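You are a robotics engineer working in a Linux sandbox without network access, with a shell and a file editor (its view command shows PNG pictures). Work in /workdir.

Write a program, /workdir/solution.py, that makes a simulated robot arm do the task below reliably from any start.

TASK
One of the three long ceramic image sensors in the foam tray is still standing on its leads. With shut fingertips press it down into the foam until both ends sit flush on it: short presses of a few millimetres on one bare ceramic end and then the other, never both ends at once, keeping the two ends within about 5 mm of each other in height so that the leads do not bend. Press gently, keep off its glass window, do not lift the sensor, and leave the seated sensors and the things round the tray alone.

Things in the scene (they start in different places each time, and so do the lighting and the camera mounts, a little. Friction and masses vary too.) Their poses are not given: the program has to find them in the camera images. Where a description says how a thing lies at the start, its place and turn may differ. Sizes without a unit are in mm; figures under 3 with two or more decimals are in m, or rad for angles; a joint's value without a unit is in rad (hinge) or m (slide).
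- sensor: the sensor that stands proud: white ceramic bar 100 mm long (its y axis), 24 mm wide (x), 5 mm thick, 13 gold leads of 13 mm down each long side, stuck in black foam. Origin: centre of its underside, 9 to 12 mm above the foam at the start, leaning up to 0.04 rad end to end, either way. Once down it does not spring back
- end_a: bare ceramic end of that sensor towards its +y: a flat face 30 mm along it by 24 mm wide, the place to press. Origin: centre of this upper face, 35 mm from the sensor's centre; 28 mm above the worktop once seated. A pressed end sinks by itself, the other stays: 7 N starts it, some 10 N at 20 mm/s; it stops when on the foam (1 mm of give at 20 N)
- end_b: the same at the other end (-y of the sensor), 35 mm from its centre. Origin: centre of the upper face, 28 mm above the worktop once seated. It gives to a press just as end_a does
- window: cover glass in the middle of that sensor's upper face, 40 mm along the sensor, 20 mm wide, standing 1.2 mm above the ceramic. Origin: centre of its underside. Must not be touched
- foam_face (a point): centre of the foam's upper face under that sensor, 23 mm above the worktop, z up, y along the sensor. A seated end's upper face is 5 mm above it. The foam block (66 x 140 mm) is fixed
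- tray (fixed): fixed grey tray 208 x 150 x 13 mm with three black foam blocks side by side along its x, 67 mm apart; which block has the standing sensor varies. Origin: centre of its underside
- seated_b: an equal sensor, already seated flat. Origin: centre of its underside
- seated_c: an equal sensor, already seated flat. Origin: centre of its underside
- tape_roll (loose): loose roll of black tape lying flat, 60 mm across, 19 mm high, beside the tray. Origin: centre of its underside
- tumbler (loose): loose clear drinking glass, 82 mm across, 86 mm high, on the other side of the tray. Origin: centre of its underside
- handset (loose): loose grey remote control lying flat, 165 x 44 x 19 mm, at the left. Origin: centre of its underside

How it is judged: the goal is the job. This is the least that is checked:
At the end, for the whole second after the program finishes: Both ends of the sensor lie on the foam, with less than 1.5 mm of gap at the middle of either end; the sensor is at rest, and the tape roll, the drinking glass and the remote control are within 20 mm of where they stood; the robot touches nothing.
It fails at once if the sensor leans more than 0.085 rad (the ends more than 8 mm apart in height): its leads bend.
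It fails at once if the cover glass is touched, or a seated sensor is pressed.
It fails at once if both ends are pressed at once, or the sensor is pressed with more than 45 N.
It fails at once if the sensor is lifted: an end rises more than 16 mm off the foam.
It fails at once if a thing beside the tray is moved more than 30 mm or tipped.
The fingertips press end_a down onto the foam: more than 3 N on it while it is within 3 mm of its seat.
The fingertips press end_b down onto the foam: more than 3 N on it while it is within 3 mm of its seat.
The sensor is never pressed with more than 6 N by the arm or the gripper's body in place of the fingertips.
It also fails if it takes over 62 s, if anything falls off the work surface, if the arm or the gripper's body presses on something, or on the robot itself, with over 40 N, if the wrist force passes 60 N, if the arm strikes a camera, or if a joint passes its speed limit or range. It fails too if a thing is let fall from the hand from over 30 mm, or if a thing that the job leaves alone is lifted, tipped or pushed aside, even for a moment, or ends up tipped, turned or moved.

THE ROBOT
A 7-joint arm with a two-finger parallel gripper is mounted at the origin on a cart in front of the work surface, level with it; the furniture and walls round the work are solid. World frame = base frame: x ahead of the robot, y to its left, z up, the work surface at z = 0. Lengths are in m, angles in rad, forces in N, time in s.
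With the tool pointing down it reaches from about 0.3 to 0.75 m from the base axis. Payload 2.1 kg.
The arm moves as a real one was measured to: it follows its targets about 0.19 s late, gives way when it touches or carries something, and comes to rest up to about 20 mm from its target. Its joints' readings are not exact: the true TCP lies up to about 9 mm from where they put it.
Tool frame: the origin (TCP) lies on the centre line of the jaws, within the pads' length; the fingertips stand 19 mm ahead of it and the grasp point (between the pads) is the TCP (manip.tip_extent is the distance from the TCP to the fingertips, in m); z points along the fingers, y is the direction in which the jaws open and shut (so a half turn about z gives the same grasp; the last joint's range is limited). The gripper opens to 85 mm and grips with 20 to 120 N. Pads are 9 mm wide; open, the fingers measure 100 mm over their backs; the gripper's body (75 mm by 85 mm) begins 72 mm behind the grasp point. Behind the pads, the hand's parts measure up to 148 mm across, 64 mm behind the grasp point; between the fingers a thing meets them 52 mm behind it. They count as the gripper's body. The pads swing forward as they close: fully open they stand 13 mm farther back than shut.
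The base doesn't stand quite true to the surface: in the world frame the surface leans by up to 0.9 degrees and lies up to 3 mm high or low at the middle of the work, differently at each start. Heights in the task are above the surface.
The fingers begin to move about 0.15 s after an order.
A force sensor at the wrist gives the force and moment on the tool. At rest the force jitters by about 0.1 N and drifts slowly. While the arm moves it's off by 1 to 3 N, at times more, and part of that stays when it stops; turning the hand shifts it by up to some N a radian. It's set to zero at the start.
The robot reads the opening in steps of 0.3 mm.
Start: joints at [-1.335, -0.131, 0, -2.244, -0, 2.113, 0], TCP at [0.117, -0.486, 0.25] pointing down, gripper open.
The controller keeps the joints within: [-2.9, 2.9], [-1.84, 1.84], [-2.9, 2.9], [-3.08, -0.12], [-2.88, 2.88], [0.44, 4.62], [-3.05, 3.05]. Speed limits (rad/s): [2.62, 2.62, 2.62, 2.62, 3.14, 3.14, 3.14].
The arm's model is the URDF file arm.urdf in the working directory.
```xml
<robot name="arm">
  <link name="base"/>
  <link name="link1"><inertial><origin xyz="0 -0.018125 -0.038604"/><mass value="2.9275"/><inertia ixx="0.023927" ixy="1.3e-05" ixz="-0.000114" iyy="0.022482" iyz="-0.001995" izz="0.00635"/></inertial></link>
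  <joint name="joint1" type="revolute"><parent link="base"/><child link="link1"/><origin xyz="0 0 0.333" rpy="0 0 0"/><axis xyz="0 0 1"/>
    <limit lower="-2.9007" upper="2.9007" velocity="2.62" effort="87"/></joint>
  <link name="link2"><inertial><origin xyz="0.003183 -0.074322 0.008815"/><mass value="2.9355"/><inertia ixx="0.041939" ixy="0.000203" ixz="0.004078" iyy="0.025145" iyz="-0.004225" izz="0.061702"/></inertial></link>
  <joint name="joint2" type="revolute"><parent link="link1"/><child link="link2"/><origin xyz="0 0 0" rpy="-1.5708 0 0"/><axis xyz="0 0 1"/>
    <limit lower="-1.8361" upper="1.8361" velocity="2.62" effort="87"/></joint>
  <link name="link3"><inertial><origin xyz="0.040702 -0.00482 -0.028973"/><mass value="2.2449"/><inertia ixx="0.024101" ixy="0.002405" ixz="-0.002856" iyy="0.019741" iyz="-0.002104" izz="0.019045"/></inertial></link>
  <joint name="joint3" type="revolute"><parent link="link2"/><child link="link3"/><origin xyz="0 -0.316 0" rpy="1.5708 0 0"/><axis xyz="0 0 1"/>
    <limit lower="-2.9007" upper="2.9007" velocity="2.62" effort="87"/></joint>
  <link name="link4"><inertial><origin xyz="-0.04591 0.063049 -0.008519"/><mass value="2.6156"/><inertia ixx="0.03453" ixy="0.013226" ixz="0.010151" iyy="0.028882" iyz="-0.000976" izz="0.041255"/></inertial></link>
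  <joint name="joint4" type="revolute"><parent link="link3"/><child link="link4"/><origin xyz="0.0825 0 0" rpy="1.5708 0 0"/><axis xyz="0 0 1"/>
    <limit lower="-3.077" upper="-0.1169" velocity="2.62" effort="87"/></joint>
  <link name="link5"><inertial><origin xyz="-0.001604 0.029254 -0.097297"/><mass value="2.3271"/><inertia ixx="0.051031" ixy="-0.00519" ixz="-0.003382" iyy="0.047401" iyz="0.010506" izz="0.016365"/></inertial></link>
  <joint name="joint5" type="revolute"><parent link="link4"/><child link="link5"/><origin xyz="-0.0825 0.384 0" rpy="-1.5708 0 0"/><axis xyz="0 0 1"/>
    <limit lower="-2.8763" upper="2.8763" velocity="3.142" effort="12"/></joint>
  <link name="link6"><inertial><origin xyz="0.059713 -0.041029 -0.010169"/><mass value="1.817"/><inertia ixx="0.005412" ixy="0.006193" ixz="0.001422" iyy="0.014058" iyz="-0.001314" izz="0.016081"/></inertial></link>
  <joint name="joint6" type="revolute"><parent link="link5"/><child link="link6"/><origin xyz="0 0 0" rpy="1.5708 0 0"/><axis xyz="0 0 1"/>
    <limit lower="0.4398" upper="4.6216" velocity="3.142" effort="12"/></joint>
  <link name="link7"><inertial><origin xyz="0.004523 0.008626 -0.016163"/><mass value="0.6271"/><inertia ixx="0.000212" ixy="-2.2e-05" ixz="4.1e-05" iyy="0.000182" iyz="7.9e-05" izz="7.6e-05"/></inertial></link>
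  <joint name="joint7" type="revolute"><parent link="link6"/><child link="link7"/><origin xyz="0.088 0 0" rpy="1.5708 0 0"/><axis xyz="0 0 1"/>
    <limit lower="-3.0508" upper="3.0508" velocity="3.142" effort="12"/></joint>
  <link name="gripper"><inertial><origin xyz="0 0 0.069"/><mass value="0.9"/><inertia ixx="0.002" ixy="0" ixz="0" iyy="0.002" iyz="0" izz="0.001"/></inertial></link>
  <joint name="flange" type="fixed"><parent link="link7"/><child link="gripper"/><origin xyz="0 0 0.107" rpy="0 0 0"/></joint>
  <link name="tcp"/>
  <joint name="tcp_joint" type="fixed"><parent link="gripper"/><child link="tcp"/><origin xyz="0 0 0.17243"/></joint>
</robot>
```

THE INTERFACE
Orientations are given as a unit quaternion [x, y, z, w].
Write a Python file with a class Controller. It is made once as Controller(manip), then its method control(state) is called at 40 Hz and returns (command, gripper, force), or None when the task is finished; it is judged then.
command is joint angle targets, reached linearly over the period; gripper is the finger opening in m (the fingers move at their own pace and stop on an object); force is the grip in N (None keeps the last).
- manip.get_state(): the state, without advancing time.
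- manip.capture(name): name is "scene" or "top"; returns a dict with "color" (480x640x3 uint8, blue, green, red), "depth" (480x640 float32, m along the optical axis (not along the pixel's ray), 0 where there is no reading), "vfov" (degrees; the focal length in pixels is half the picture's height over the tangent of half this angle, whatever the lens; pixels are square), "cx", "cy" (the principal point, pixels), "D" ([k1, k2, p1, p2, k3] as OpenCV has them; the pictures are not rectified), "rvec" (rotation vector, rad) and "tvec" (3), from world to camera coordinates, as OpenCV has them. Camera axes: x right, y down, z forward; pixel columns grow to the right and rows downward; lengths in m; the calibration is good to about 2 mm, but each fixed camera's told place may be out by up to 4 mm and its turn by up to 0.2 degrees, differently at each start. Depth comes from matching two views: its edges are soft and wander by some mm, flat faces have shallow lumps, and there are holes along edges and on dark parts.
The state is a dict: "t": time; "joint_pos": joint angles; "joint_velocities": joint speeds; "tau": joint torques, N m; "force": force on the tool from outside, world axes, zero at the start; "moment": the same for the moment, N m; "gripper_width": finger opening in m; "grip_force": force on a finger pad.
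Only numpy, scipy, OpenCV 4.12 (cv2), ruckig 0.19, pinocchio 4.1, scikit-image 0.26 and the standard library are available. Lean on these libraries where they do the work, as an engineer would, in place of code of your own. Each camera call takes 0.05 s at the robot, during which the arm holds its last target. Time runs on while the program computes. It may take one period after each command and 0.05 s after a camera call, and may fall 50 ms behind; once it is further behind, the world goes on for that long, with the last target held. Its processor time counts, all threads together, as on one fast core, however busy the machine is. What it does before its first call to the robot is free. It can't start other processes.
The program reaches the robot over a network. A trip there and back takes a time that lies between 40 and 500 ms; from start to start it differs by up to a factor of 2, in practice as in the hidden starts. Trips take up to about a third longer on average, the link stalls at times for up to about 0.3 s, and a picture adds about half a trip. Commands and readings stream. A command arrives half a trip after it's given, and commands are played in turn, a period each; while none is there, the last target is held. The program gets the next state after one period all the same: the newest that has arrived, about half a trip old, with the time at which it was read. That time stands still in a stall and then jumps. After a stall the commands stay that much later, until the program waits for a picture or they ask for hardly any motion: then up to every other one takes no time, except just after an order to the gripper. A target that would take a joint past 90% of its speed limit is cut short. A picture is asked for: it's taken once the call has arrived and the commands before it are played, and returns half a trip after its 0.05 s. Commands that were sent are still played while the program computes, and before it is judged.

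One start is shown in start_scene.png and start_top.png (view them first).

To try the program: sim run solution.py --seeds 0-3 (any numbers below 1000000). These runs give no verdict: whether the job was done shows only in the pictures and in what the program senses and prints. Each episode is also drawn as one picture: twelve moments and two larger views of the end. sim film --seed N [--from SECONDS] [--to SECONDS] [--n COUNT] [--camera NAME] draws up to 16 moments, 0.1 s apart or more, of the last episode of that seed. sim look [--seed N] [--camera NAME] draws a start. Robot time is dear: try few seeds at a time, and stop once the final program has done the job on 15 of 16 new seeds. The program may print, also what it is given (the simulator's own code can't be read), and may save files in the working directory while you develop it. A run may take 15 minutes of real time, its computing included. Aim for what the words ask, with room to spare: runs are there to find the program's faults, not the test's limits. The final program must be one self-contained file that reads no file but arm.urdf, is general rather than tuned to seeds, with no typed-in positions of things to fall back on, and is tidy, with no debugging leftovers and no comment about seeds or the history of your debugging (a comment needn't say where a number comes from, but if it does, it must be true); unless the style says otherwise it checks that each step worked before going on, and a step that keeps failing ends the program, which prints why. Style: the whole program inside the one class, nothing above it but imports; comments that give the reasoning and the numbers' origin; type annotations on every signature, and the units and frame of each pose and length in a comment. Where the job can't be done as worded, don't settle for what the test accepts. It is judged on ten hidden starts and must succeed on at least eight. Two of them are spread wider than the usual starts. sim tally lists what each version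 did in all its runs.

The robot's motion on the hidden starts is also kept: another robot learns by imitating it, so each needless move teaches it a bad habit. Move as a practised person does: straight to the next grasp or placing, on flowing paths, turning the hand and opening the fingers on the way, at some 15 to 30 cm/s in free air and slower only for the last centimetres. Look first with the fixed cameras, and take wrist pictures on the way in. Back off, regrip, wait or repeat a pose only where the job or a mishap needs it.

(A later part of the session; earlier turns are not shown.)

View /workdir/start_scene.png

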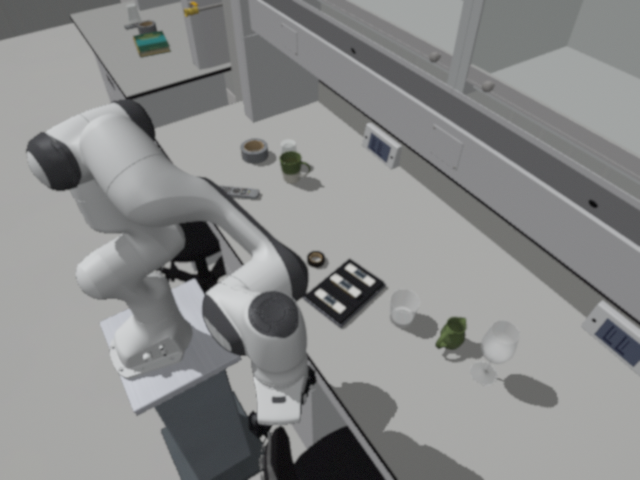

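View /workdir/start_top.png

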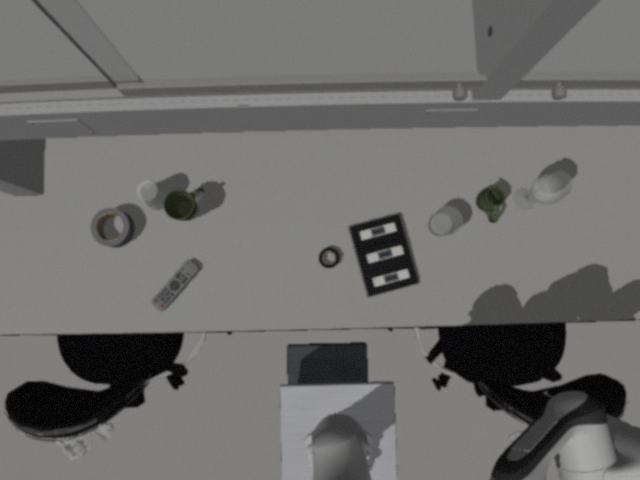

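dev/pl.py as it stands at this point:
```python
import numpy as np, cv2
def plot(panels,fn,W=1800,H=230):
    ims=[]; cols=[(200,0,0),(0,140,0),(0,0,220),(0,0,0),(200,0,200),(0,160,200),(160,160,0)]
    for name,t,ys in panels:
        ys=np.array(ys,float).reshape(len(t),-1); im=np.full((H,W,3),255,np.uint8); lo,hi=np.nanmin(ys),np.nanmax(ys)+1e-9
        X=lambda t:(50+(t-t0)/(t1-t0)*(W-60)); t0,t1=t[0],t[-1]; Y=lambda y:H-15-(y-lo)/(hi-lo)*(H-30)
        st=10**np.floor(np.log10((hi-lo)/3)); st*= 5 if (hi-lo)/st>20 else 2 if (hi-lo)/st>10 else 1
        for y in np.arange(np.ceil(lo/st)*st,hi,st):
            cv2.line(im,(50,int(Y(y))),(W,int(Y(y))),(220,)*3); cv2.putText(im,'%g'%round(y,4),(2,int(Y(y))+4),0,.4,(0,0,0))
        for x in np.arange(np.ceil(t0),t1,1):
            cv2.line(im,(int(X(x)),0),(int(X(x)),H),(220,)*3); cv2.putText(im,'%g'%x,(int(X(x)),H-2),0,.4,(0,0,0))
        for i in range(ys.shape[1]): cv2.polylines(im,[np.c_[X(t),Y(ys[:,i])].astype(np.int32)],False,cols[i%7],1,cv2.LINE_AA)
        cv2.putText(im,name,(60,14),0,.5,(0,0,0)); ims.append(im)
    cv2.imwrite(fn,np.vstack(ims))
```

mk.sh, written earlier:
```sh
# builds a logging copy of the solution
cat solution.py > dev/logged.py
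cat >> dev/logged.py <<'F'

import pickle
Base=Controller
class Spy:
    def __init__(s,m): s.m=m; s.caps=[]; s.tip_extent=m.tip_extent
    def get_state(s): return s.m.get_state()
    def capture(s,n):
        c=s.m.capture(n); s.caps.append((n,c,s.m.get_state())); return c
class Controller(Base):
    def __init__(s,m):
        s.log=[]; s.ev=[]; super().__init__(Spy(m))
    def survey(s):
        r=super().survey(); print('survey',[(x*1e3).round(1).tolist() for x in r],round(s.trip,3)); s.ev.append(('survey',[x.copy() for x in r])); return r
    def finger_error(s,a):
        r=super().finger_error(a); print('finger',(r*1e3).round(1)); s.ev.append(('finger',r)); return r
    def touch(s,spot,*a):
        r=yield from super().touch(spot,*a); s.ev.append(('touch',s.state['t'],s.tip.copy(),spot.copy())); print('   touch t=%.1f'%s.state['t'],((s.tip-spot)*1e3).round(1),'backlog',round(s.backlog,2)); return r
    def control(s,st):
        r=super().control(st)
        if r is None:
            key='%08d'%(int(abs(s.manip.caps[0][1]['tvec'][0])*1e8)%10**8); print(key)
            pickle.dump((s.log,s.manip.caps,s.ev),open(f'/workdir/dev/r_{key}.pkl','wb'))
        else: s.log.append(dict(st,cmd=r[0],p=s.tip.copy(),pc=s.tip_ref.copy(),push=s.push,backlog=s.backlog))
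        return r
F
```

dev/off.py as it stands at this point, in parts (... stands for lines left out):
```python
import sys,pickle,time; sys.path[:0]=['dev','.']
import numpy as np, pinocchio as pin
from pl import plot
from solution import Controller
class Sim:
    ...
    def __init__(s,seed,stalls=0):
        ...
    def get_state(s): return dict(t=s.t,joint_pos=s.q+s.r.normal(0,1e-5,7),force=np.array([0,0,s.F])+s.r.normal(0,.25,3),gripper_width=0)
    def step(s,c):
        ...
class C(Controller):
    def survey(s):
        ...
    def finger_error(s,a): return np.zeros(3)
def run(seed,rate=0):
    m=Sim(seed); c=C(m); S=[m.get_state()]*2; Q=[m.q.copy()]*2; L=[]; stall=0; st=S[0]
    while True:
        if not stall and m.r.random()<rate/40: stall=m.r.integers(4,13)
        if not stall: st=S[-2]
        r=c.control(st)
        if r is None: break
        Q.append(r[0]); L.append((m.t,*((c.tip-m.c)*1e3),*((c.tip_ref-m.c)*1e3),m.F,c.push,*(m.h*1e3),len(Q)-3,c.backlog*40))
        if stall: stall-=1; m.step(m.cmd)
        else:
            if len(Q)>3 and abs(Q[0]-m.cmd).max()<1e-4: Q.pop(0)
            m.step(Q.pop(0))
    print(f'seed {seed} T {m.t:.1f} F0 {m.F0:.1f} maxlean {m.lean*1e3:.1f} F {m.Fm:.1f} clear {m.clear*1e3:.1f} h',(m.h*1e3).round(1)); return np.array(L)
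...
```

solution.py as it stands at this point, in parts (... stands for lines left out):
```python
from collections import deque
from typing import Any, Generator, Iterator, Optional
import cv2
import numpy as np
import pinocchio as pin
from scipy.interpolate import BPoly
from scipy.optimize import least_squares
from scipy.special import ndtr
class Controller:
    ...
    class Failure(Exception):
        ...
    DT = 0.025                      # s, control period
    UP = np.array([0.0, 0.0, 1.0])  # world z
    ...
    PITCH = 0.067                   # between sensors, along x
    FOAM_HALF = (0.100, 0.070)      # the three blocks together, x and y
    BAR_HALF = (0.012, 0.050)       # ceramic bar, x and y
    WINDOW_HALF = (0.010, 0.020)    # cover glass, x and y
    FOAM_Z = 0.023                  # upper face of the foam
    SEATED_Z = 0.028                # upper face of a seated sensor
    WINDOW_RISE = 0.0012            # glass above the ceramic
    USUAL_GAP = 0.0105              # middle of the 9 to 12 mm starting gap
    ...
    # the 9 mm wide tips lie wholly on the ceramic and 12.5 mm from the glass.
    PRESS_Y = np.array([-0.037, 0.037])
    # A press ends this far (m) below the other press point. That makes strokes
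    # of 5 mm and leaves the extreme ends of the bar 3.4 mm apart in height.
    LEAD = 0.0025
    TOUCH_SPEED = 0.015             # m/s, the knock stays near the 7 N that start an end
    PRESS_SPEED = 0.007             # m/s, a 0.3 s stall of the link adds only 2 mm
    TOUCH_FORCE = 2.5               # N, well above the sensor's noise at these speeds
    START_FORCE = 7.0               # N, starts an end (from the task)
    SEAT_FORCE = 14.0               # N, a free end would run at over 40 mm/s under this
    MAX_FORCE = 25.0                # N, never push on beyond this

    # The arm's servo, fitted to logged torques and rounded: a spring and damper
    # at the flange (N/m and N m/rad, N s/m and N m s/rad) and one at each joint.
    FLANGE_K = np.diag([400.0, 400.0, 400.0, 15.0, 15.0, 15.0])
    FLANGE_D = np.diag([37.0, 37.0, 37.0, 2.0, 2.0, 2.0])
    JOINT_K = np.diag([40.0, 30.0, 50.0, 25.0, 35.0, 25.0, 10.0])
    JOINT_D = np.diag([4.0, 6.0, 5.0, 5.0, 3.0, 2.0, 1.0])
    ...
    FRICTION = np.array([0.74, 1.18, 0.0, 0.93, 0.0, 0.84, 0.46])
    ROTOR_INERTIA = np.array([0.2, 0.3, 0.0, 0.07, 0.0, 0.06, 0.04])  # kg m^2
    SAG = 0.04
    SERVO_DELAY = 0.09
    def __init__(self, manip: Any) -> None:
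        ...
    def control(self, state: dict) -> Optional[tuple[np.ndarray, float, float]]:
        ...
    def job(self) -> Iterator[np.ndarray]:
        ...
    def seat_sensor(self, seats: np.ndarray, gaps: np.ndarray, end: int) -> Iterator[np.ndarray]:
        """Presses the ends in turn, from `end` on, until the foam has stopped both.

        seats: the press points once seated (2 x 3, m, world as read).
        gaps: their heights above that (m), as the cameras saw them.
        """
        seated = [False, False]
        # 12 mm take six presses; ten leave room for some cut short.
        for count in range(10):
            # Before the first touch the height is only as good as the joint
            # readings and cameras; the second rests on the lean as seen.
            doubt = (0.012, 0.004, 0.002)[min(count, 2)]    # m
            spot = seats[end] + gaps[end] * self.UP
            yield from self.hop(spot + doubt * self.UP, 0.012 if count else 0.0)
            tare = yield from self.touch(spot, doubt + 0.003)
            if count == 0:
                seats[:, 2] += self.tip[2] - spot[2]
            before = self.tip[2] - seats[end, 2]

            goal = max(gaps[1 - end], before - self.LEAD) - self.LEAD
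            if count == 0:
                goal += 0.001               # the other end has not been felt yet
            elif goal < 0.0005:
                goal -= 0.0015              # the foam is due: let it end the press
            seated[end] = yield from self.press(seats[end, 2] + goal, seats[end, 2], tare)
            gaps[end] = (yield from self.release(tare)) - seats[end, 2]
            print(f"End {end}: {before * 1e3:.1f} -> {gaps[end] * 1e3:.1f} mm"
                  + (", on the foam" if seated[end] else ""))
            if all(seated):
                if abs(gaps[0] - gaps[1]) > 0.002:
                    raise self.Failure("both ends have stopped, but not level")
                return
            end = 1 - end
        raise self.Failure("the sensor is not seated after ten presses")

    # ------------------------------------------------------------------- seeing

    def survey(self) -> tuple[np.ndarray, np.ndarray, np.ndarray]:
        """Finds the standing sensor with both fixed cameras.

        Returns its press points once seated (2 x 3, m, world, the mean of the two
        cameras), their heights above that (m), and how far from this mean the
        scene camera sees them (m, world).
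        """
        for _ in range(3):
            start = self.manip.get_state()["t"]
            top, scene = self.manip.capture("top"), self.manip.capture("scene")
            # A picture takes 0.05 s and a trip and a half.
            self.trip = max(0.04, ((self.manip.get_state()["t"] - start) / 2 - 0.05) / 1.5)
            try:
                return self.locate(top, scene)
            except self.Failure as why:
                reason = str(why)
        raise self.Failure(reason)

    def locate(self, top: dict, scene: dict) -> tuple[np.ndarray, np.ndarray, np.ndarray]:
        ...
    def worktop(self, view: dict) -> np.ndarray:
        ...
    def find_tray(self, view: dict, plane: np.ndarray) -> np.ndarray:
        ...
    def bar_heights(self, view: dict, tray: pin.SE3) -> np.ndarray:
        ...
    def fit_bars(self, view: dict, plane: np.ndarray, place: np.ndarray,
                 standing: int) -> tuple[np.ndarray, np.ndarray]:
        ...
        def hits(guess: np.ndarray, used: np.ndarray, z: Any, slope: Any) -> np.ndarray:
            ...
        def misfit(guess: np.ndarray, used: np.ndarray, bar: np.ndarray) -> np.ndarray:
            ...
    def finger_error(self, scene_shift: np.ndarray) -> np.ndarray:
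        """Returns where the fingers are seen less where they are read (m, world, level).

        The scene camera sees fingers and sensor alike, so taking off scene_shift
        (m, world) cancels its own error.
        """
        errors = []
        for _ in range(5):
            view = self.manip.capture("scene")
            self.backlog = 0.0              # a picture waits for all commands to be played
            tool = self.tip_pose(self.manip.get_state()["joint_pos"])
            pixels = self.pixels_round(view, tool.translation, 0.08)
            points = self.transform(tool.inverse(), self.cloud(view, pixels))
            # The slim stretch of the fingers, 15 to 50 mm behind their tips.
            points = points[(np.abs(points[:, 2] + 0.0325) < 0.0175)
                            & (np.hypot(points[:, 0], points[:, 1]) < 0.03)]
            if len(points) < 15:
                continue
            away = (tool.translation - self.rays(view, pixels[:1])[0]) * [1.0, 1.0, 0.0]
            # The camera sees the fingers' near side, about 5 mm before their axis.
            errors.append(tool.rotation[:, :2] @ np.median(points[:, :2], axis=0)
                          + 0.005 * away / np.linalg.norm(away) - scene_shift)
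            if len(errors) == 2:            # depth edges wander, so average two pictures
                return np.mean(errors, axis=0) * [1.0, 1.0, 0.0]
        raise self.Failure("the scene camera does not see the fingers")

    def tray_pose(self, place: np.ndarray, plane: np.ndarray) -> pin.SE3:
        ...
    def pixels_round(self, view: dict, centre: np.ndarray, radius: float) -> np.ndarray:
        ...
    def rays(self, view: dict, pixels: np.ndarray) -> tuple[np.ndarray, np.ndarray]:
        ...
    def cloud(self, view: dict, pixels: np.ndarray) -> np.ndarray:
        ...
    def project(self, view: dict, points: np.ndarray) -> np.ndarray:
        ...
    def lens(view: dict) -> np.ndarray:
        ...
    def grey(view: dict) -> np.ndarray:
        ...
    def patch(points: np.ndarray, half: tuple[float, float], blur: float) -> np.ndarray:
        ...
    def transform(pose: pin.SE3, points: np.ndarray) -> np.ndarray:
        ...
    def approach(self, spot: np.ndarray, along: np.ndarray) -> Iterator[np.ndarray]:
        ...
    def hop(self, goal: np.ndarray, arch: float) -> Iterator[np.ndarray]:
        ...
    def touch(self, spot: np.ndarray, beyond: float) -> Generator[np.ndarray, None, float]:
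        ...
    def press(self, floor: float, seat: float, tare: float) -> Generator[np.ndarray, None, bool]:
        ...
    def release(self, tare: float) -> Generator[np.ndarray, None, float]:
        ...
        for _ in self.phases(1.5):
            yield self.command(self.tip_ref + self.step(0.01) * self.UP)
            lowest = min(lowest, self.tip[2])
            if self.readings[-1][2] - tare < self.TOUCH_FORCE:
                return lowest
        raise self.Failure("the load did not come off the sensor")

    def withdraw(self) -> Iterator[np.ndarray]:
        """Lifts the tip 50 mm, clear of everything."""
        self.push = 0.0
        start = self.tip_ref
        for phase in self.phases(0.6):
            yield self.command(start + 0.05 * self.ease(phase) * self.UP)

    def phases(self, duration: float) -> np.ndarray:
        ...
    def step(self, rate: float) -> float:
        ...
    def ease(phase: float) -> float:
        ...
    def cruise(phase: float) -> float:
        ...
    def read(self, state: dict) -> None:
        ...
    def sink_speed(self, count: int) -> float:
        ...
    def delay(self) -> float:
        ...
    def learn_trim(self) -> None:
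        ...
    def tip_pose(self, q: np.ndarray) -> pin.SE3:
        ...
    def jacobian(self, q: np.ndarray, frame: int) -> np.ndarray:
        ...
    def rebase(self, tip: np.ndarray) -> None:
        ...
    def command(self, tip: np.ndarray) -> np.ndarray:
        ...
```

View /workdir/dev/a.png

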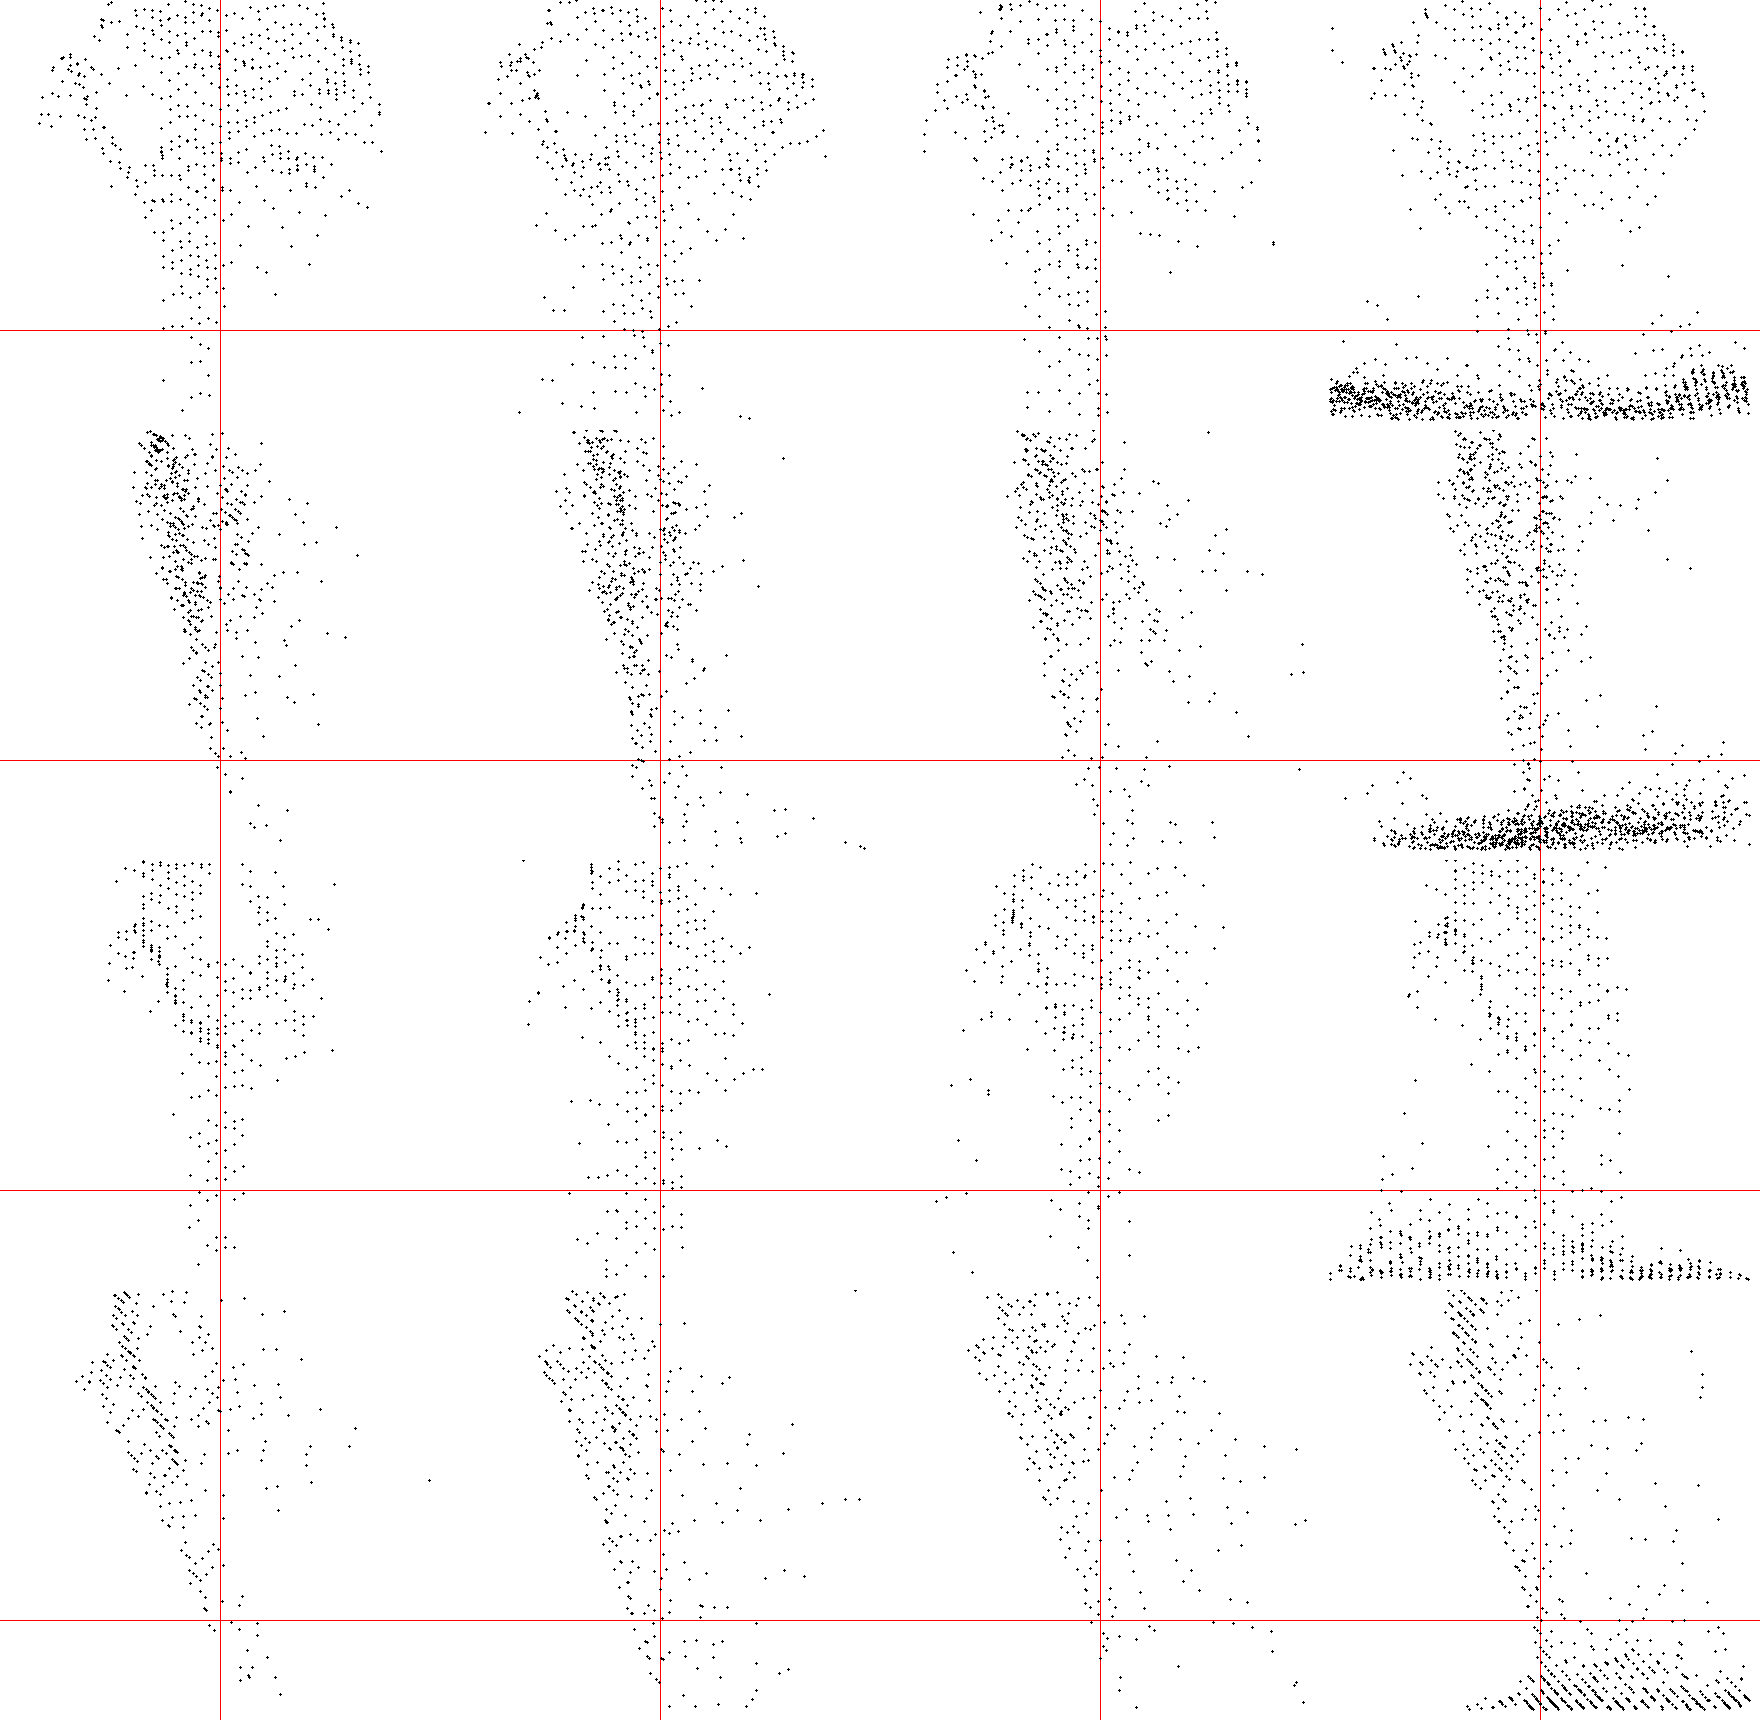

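```bash
cd /workdir; sed -i 's/^            m.step(Q.pop(0))$/            m.step(Q.pop(0))\n        S.append(m.get_state())/' dev/off.py; export OMP_NUM_THREADS=1; python3 dev/off.py 0 5 0
```

View /workdir/dev/a.png

```text
End 0: 12.6 -> 8.9 mm
End 1: 9.9 -> 6.7 mm
Stopped: the fingertips landed away from the place to press
seed 0 T 11.0 F0 7.7 maxlean 2.8 F 8.6 clear 14.2 h [9.3 7.1]
End 1: 10.0 -> 7.9 mm
End 0: 8.3 -> 5.8 mm
End 1: 8.0 -> 3.7 mm
End 0: 5.8 -> 1.7 mm
End 1: 3.8 -> -1.2 mm
End 0: 1.8 -> -1.8 mm, on the foam
End 1: -1.0 -> -1.8 mm, on the foam
Both ends are seated.
seed 1 T 21.9 F0 6.7 maxlean 2.8 F 16.6 clear 13.2 h [-0.5 -0.5]
End 1: 11.2 -> 11.2 mm
End 0: 10.3 -> 10.3 mm
End 1: 11.3 -> 8.3 mm
End 0: 10.3 -> 6.7 mm
End 1: 8.4 -> 4.9 mm
End 0: 6.8 -> 3.2 mm
End 1: 5.0 -> 1.6 mm
End 0: 3.3 -> -0.4 mm, on the foam
End 1: 1.6 -> -0.4 mm, on the foam
Both ends are seated.
seed 2 T 23.2 F0 5.7 maxlean 1.9 F 16.7 clear 13.1 h [-0.5 -0.5]
End 1: 11.1 -> 7.8 mm
End 0: 10.4 -> 6.6 mm
End 1: 7.9 -> 7.9 mm
End 0: 6.6 -> 6.6 mm
End 1: 7.9 -> 7.9 mm
End 0: 6.6 -> 6.6 mm
End 1: 7.9 -> 7.9 mm
End 0: 6.6 -> 6.6 mm
End 1: 7.9 -> 7.9 mm
End 0: 6.6 -> 6.6 mm
Stopped: the sensor is not seated after ten presses
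seed 3 T 17.5 F0 6.0 maxlean 2.6 F 7.8 clear 12.1 h [6.1 7.4]
End 1: 10.7 -> 8.0 mm
End 0: 8.9 -> 5.8 mm
End 1: 8.0 -> 8.0 mm
End 0: 5.8 -> 5.8 mm
End 1: 8.0 -> 4.2 mm
End 0: 5.6 -> 5.6 mm
End 1: 4.2 -> 4.2 mm
End 0: 5.5 -> 5.5 mm
End 1: 4.1 -> 4.1 mm
End 0: 5.4 -> 5.4 mm
Stopped: the sensor is not seated after ten presses
seed 4 T 18.5 F0 6.0 maxlean 2.3 F 7.9 clear 11.2 h [5.9 4.7]
```

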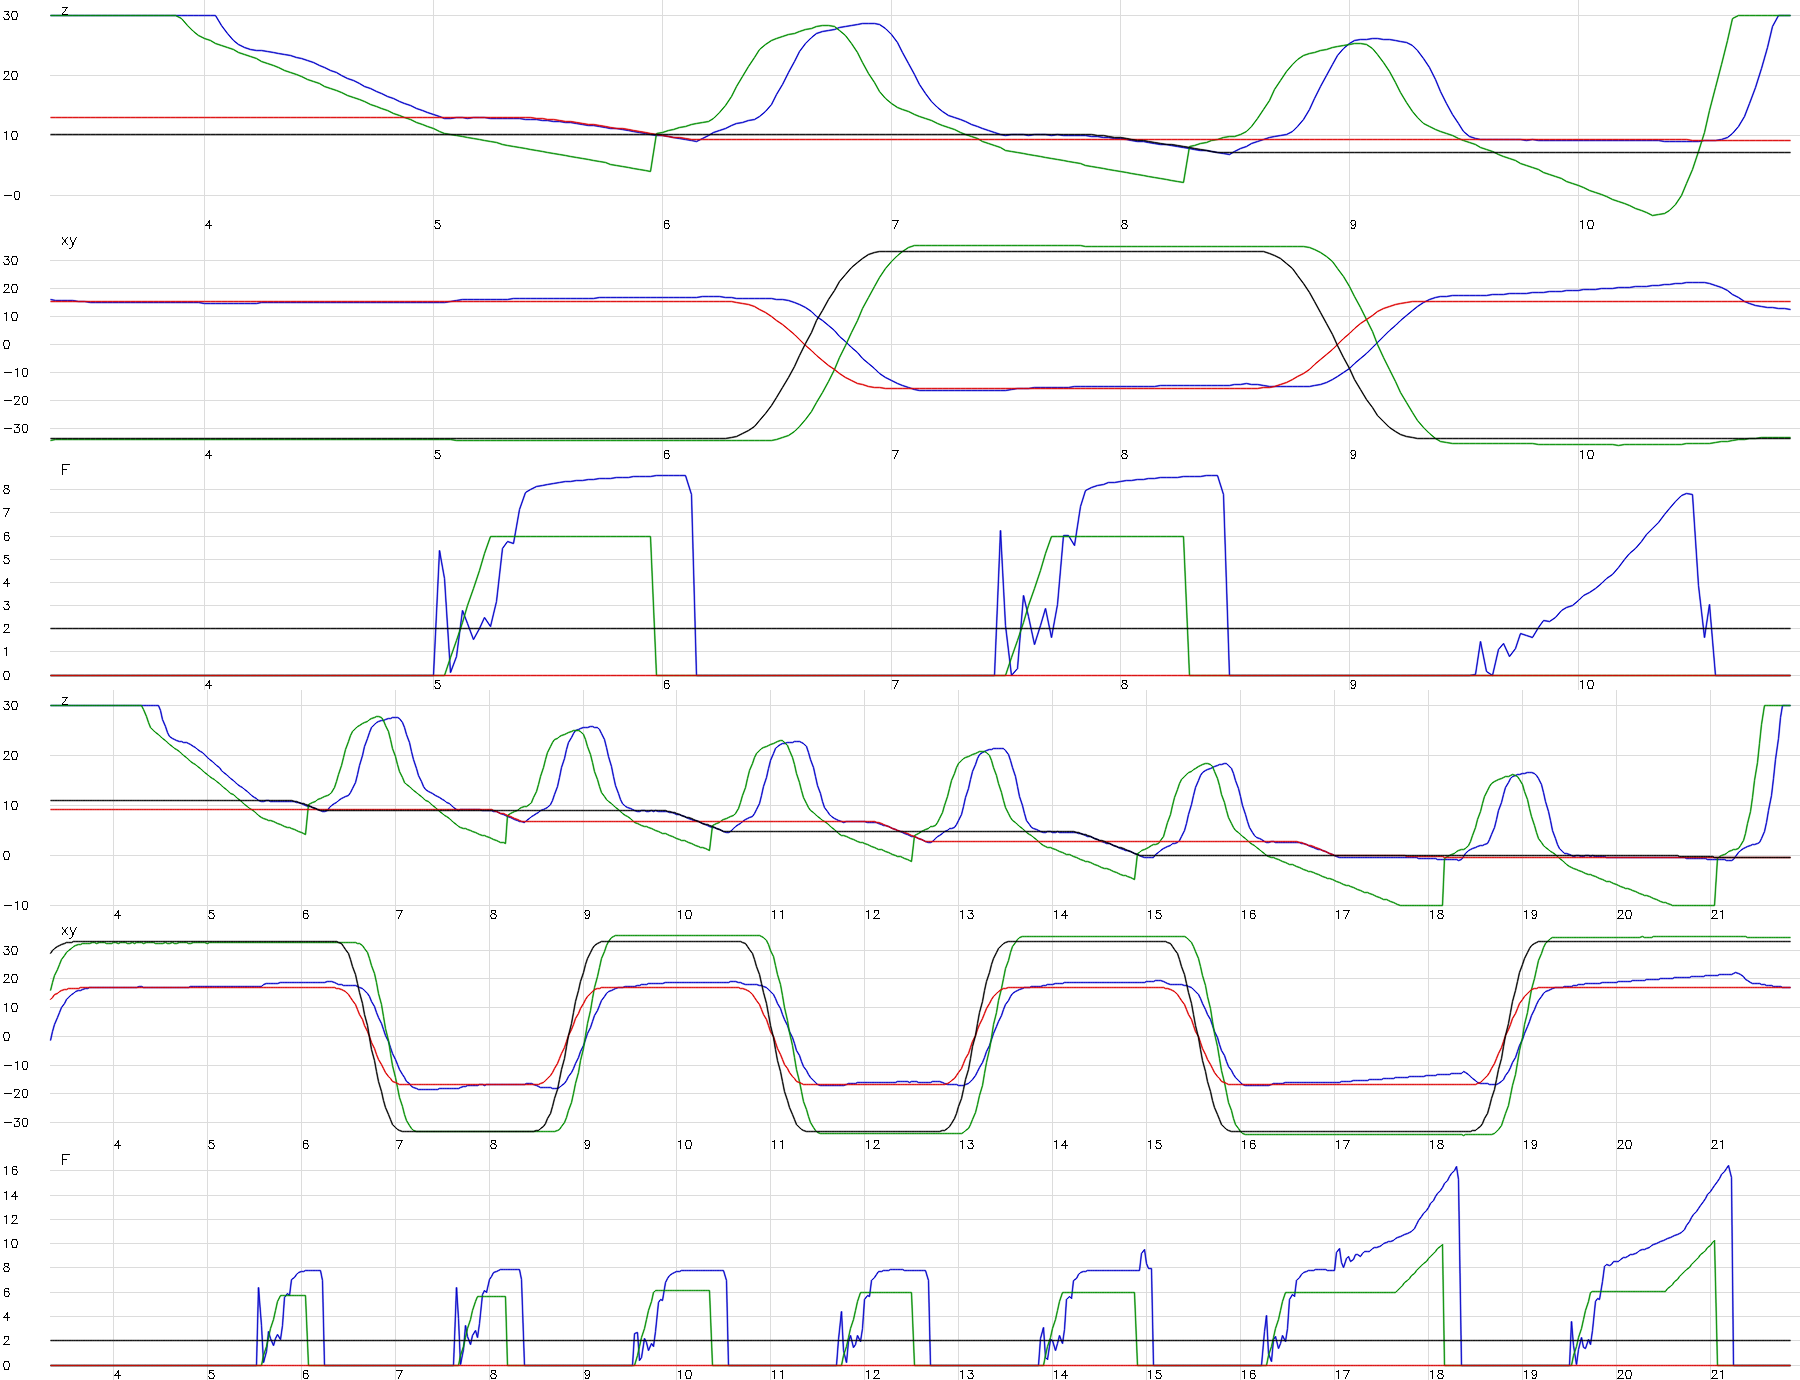

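```bash
cd /workdir; python3 - <<'E'
s=open('solution.py').read()
def rep(a,b):
    global s
    assert s.count(a)==1,a
    s=s.replace(a,b)
rep('''            yield from self.hop(spot + doubt * self.UP, 0.012 if count else 0.0)
            tare = yield from self.touch(spot, doubt + 0.003)
''','''            tare = yield from self.hop(spot + doubt * self.UP, 0.010 if count else 0.0)
            yield from self.touch(spot, doubt + 0.003, tare)
''')
a=s.index('    def hop('); b=s.index('    def withdraw(')
s=s[:a]+'''    def hop(self, goal: np.ndarray, arch: float) -> Generator[np.ndarray, None, float]:
        """Carries the tip over an arch (m high) to goal (m, world as read).

        It rises before it moves across and arrives sinking at the touching speed.
        Returns the tare: the upward force (N) that the wrist reads in free air.
        """
        start, duration = self.tip_ref, 0.9 if arch else 0.6
        level = BPoly.from_derivatives(
            [0, 1], [[start[2], 0, 0], [goal[2], -self.TOUCH_SPEED * duration, 0]])
        forces = []
        for phase in self.phases(duration):
            tip = start + (goal - start) * self.ease((phase - 0.05) / 0.9)
            tip[2] = level(phase) + arch * np.sin(np.pi * phase) ** 2
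            yield self.command(tip)
            forces.append(self.readings[-1][2])
        return float(np.median(forces))

    def touch(self, spot: np.ndarray, beyond: float, tare: float) -> Iterator[np.ndarray]:
        """Sinks until the tip rests on spot (m, world as read), at most `beyond` (m) past it."""
        while self.readings[-1][2] - tare < self.TOUCH_FORCE or self.sink_speed(3) > 0.005:
            if self.tip[2] < spot[2] - beyond or self.tip_ref[2] < spot[2] - beyond - 0.015:
                raise self.Failure("the fingertips did not find the end of the sensor")
            self.learn_trim()
            yield self.command(self.tip_ref - self.step(self.TOUCH_SPEED) * self.UP)
        if np.linalg.norm((self.tip - spot)[:2]) > 0.007:
            raise self.Failure("the fingertips landed away from the place to press")
        if self.backlog > 2.5 * self.DT:    # late commands would end the press late
            self.look("scene")

    def press(self, floor: float, seat: float, tare: float) -> Generator[np.ndarray, None, bool]:
        """Presses the touched end down to floor, and tells whether the foam stopped it first.

        floor, seat: tip heights (m, world as read); tare: free-air force (N).
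        """
        # The reference has run on past the surface, which already presses a little.
        wanted = self.START_FORCE - self.FLANGE_K[2, 2] * (self.tip[2] - self.tip_ref[2])
        for _ in self.phases(6.0):
            self.push = min(wanted, self.push + self.step(40.0))
            yield self.command(self.tip_ref - self.step(self.PRESS_SPEED) * self.UP)
            speed = max(self.sink_speed(4), 0.0)
            force = np.mean([reading[2] for reading in self.readings]) - tare
            # What is decided now acts only after the commands already on their way.
            if self.tip[2] - speed * (self.delay() + self.DT) <= floor:
                return False
            if force > self.SEAT_FORCE and speed < 0.003 and self.tip[2] < seat + 0.003:
                return True
            if force > self.MAX_FORCE:
                break
            if force > 10.0 and speed < 0.003:
                wanted += self.step(8.0)    # N/s: it has stopped, so firm up without delay
        raise self.Failure("an end is stuck above the foam")

    def release(self, tare: float) -> Generator[np.ndarray, None, float]:
        """Takes the load off, for under a held target the sprung arm would press on.

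        Returns the height (m, world as read) at which the end has stopped.
        """
        lowest, push, sunk = self.tip[2], self.push, self.tip[2] - self.tip_ref[2]
        unloading = 4                       # periods
        for count in range(1, 60):
            if count <= unloading:
                self.push = push * (1 - count / unloading)
                self.rebase(self.tip_ref + sunk / unloading * self.UP)
            yield self.command(self.tip_ref + self.step(0.01) * self.UP)
            lowest = min(lowest, self.tip[2])
            if count >= unloading and self.readings[-1][2] - tare < self.TOUCH_FORCE:
                return lowest
        raise self.Failure("the load did not come off the sensor")

'''+s[b:]
rep('''            view = self.manip.capture("scene")
            self.backlog = 0.0              # a picture waits for all commands to be played
''','''            view = self.look("scene")
''')
rep('self.manip.capture("top"), self.manip.capture("scene")','self.look("top"), self.look("scene")')
rep('''    def survey(self)''','''    def look(self, camera: str) -> dict:
        """Takes a picture, which also waits until all commands have been played."""
        self.backlog = 0.0
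        return self.manip.capture(camera)

    def survey(self)''')
rep("TOUCH_FORCE = 2.5 ","TOUCH_FORCE = 2.0 ")
open('solution.py','w').write(s)
s=open('dev/off.py').read()
rep("st=S[0]\n","""st=S[0]
    def cap(n):
        while Q: m.step(Q.pop(0)); S.append(m.get_state())
        for i in range(3): m.step(m.cmd); S.append(m.get_state())
        Q.extend([m.cmd]*2)
    m.capture=cap
""")
open('dev/off.py','w').write(s)
E
export OMP_NUM_THREADS=1; python3 dev/off.py 0 6 0 | grep -v End;  python3 dev/off.py 10 20 .3 | grep -v End
cat > dev/pr.py <<'E'
import pickle,sys; sys.path.insert(0,'dev')
from pl import *
P=[]
for k in sys.argv[1:]:
    L,C,E=pickle.load(open(f'dev/r_{k}.pkl','rb')); L=[l for l in L if l['t']>3.5]; g=lambda k:np.array([l[k] for l in L]); t=g('t'); c=E[0][1][0].mean(0)
    P+=[(k+' z',t,np.clip(np.c_[g('p')[:,2],g('pc')[:,2]]-c[2],-.012,.035)*1e3),('xy',t,np.clip(np.c_[(g('p')-c)[:,:2],(g('pc')-c)[:,:2]]*1e3,-55,55)),('F',t,np.c_[g('force'),g('push')])]
plot(P,'dev/a.png',H=280)
E
sh dev/mk.sh; sim run dev/logged.py --seeds 0-1; python3 dev/pr.py 07382451 06525677
```

View /workdir/dev/a.png

```text
Both ends are seated.
seed 0 T 23.1 F0 7.7 maxlean 2.8 F 16.5 clear 8.2 h [-0.4 -0.4]
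Both ends are seated.
seed 1 T 20.5 F0 6.7 maxlean 2.7 F 16.6 clear 8.2 h [-0.5 -0.5]
Both ends are seated.
seed 2 T 20.9 F0 5.7 maxlean 1.9 F 16.6 clear 8.8 h [-0.5 -0.5]
Both ends are seated.
seed 3 T 20.1 F0 6.0 maxlean 2.7 F 16.7 clear 8.1 h [-0.5 -0.5]
Both ends are seated.
seed 4 T 20.5 F0 6.0 maxlean 3.0 F 16.6 clear 7.1 h [-0.5 -0.5]
Both ends are seated.
seed 5 T 21.9 F0 5.6 maxlean 2.8 F 16.7 clear 9.1 h [-0.6 -0.5]
Both ends are seated.
seed 10 T 24.7 F0 8.0 maxlean 2.5 F 16.6 clear 8.1 h [-0.4 -0.4]
Both ends are seated.
seed 11 T 18.8 F0 5.9 maxlean 2.3 F 16.7 clear 6.9 h [-0.5 -0.5]
Both ends are seated.
seed 12 T 21.7 F0 5.8 maxlean 2.4 F 21.5 clear 6.6 h [-0.5 -0.8]
Both ends are seated.
seed 13 T 20.5 F0 5.5 maxlean 4.4 F 16.6 clear 7.0 h [-0.6 -0.5]
Stopped: the fingertips landed away from the place to press
seed 14 T 13.5 F0 7.6 maxlean 2.5 F 8.6 clear 0.6 h [5.9 8.4]
Both ends are seated.
seed 15 T 23.1 F0 6.5 maxlean 2.6 F 16.5 clear 8.8 h [-0.5 -0.5]
Both ends are seated.
seed 16 T 23.8 F0 8.1 maxlean 2.5 F 18.6 clear 7.9 h [-0.4 -0.5]
Both ends are seated.
seed 17 T 23.1 F0 7.3 maxlean 3.0 F 16.5 clear 7.8 h [-0.5 -0.4]
Both ends are seated.
seed 18 T 24.7 F0 7.2 maxlean 2.5 F 16.7 clear 7.8 h [-0.5 -0.5]
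Both ends are seated.
seed 19 T 25.7 F0 7.1 maxlean 2.6 F 18.8 clear 8.9 h [-0.6 -0.6]
seed 0: ran (22.85 s, 0.26 s of it while the program computed)
  peaks (forces smoothed over 0.04 s; joint_speed as a share of its limit): {'wrist_N': 17.14, 'joint_speed': 0.28}
  printed:
    survey [[[588.0, -46.6, 32.9], [616.0, 21.9, 33.5]], [9.9, 10.2], [-2.3, -0.3, 1.1]] 0.056
    finger [-6.1  5.4 -0. ]
       touch t=6.0 [-0.6 -0.5  0.6] backlog 0.0
    End 1: 10.2 -> 8.1 mm
       touch t=8.0 [ 1.3 -0.1 -0.4] backlog 0.0
    End 0: 9.4 -> 6.0 mm
       touch t=9.9 [-0.   0.1  0.4] backlog 0.05
    End 1: 8.5 -> 4.1 mm
       touch t=11.9 [ 0.3 -0.3  0.5] backlog 0.05
    End 0: 6.5 -> 2.2 mm
       touch t=13.9 [0.1 0.5 0.4] backlog 0.05
    End 1: 4.5 -> -1.0 mm
       touch t=16.2 [ 0.3 -0.4  0.7] backlog 0.05
    End 0: 2.9 -> -1.3 mm, on the foam
       touch t=19.2 [0.1 0.4 0.4] backlog 0.05
    End 1: -0.6 -> -2.0 mm, on the foam
    Both ends are seated.
    07382451
seed 1: ran (19.58 s, 0.28 s of it while the program computed)
  peaks (forces smoothed over 0.04 s; joint_speed as a share of its limit): {'wrist_N': 16.73, 'joint_speed': 0.3}
  printed:
    survey [[[514.7, 26.9, 26.1], [488.6, 96.1, 26.6]], [8.8, 10.3], [2.9, -1.2, 0.7]] 0.053
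    finger [-7.7  4.3 -0. ]
       touch t=5.8 [ 0.7 -0.2  3.5] backlog 0.0
    End 1: 10.3 -> 7.5 mm
       touch t=7.5 [ 0.2 -0.2  2.4] backlog 0.0
    End 0: 11.1 -> 6.6 mm
       touch t=9.5 [-0.5  0.1  0.2] backlog 0.0
    End 1: 7.7 -> 4.5 mm
       touch t=11.3 [ 0.5 -0.2  0.4] backlog 0.0
    End 0: 7.0 -> 2.4 mm
       touch t=13.2 [-0.3  0.1  0.4] backlog 0.0
    End 1: 4.8 -> -0.8 mm, on the foam
       touch t=16.3 [ 0.6 -0.1  0.5] backlog 0.0
    End 0: 2.9 -> 0.4 mm, on the foam
    Both ends are seated.
    06525677
seed 0 drawn, picture: /workdir/pics/film_8_0.png
seed 1 drawn, picture: /workdir/pics/film_8_1.png
2 run
```

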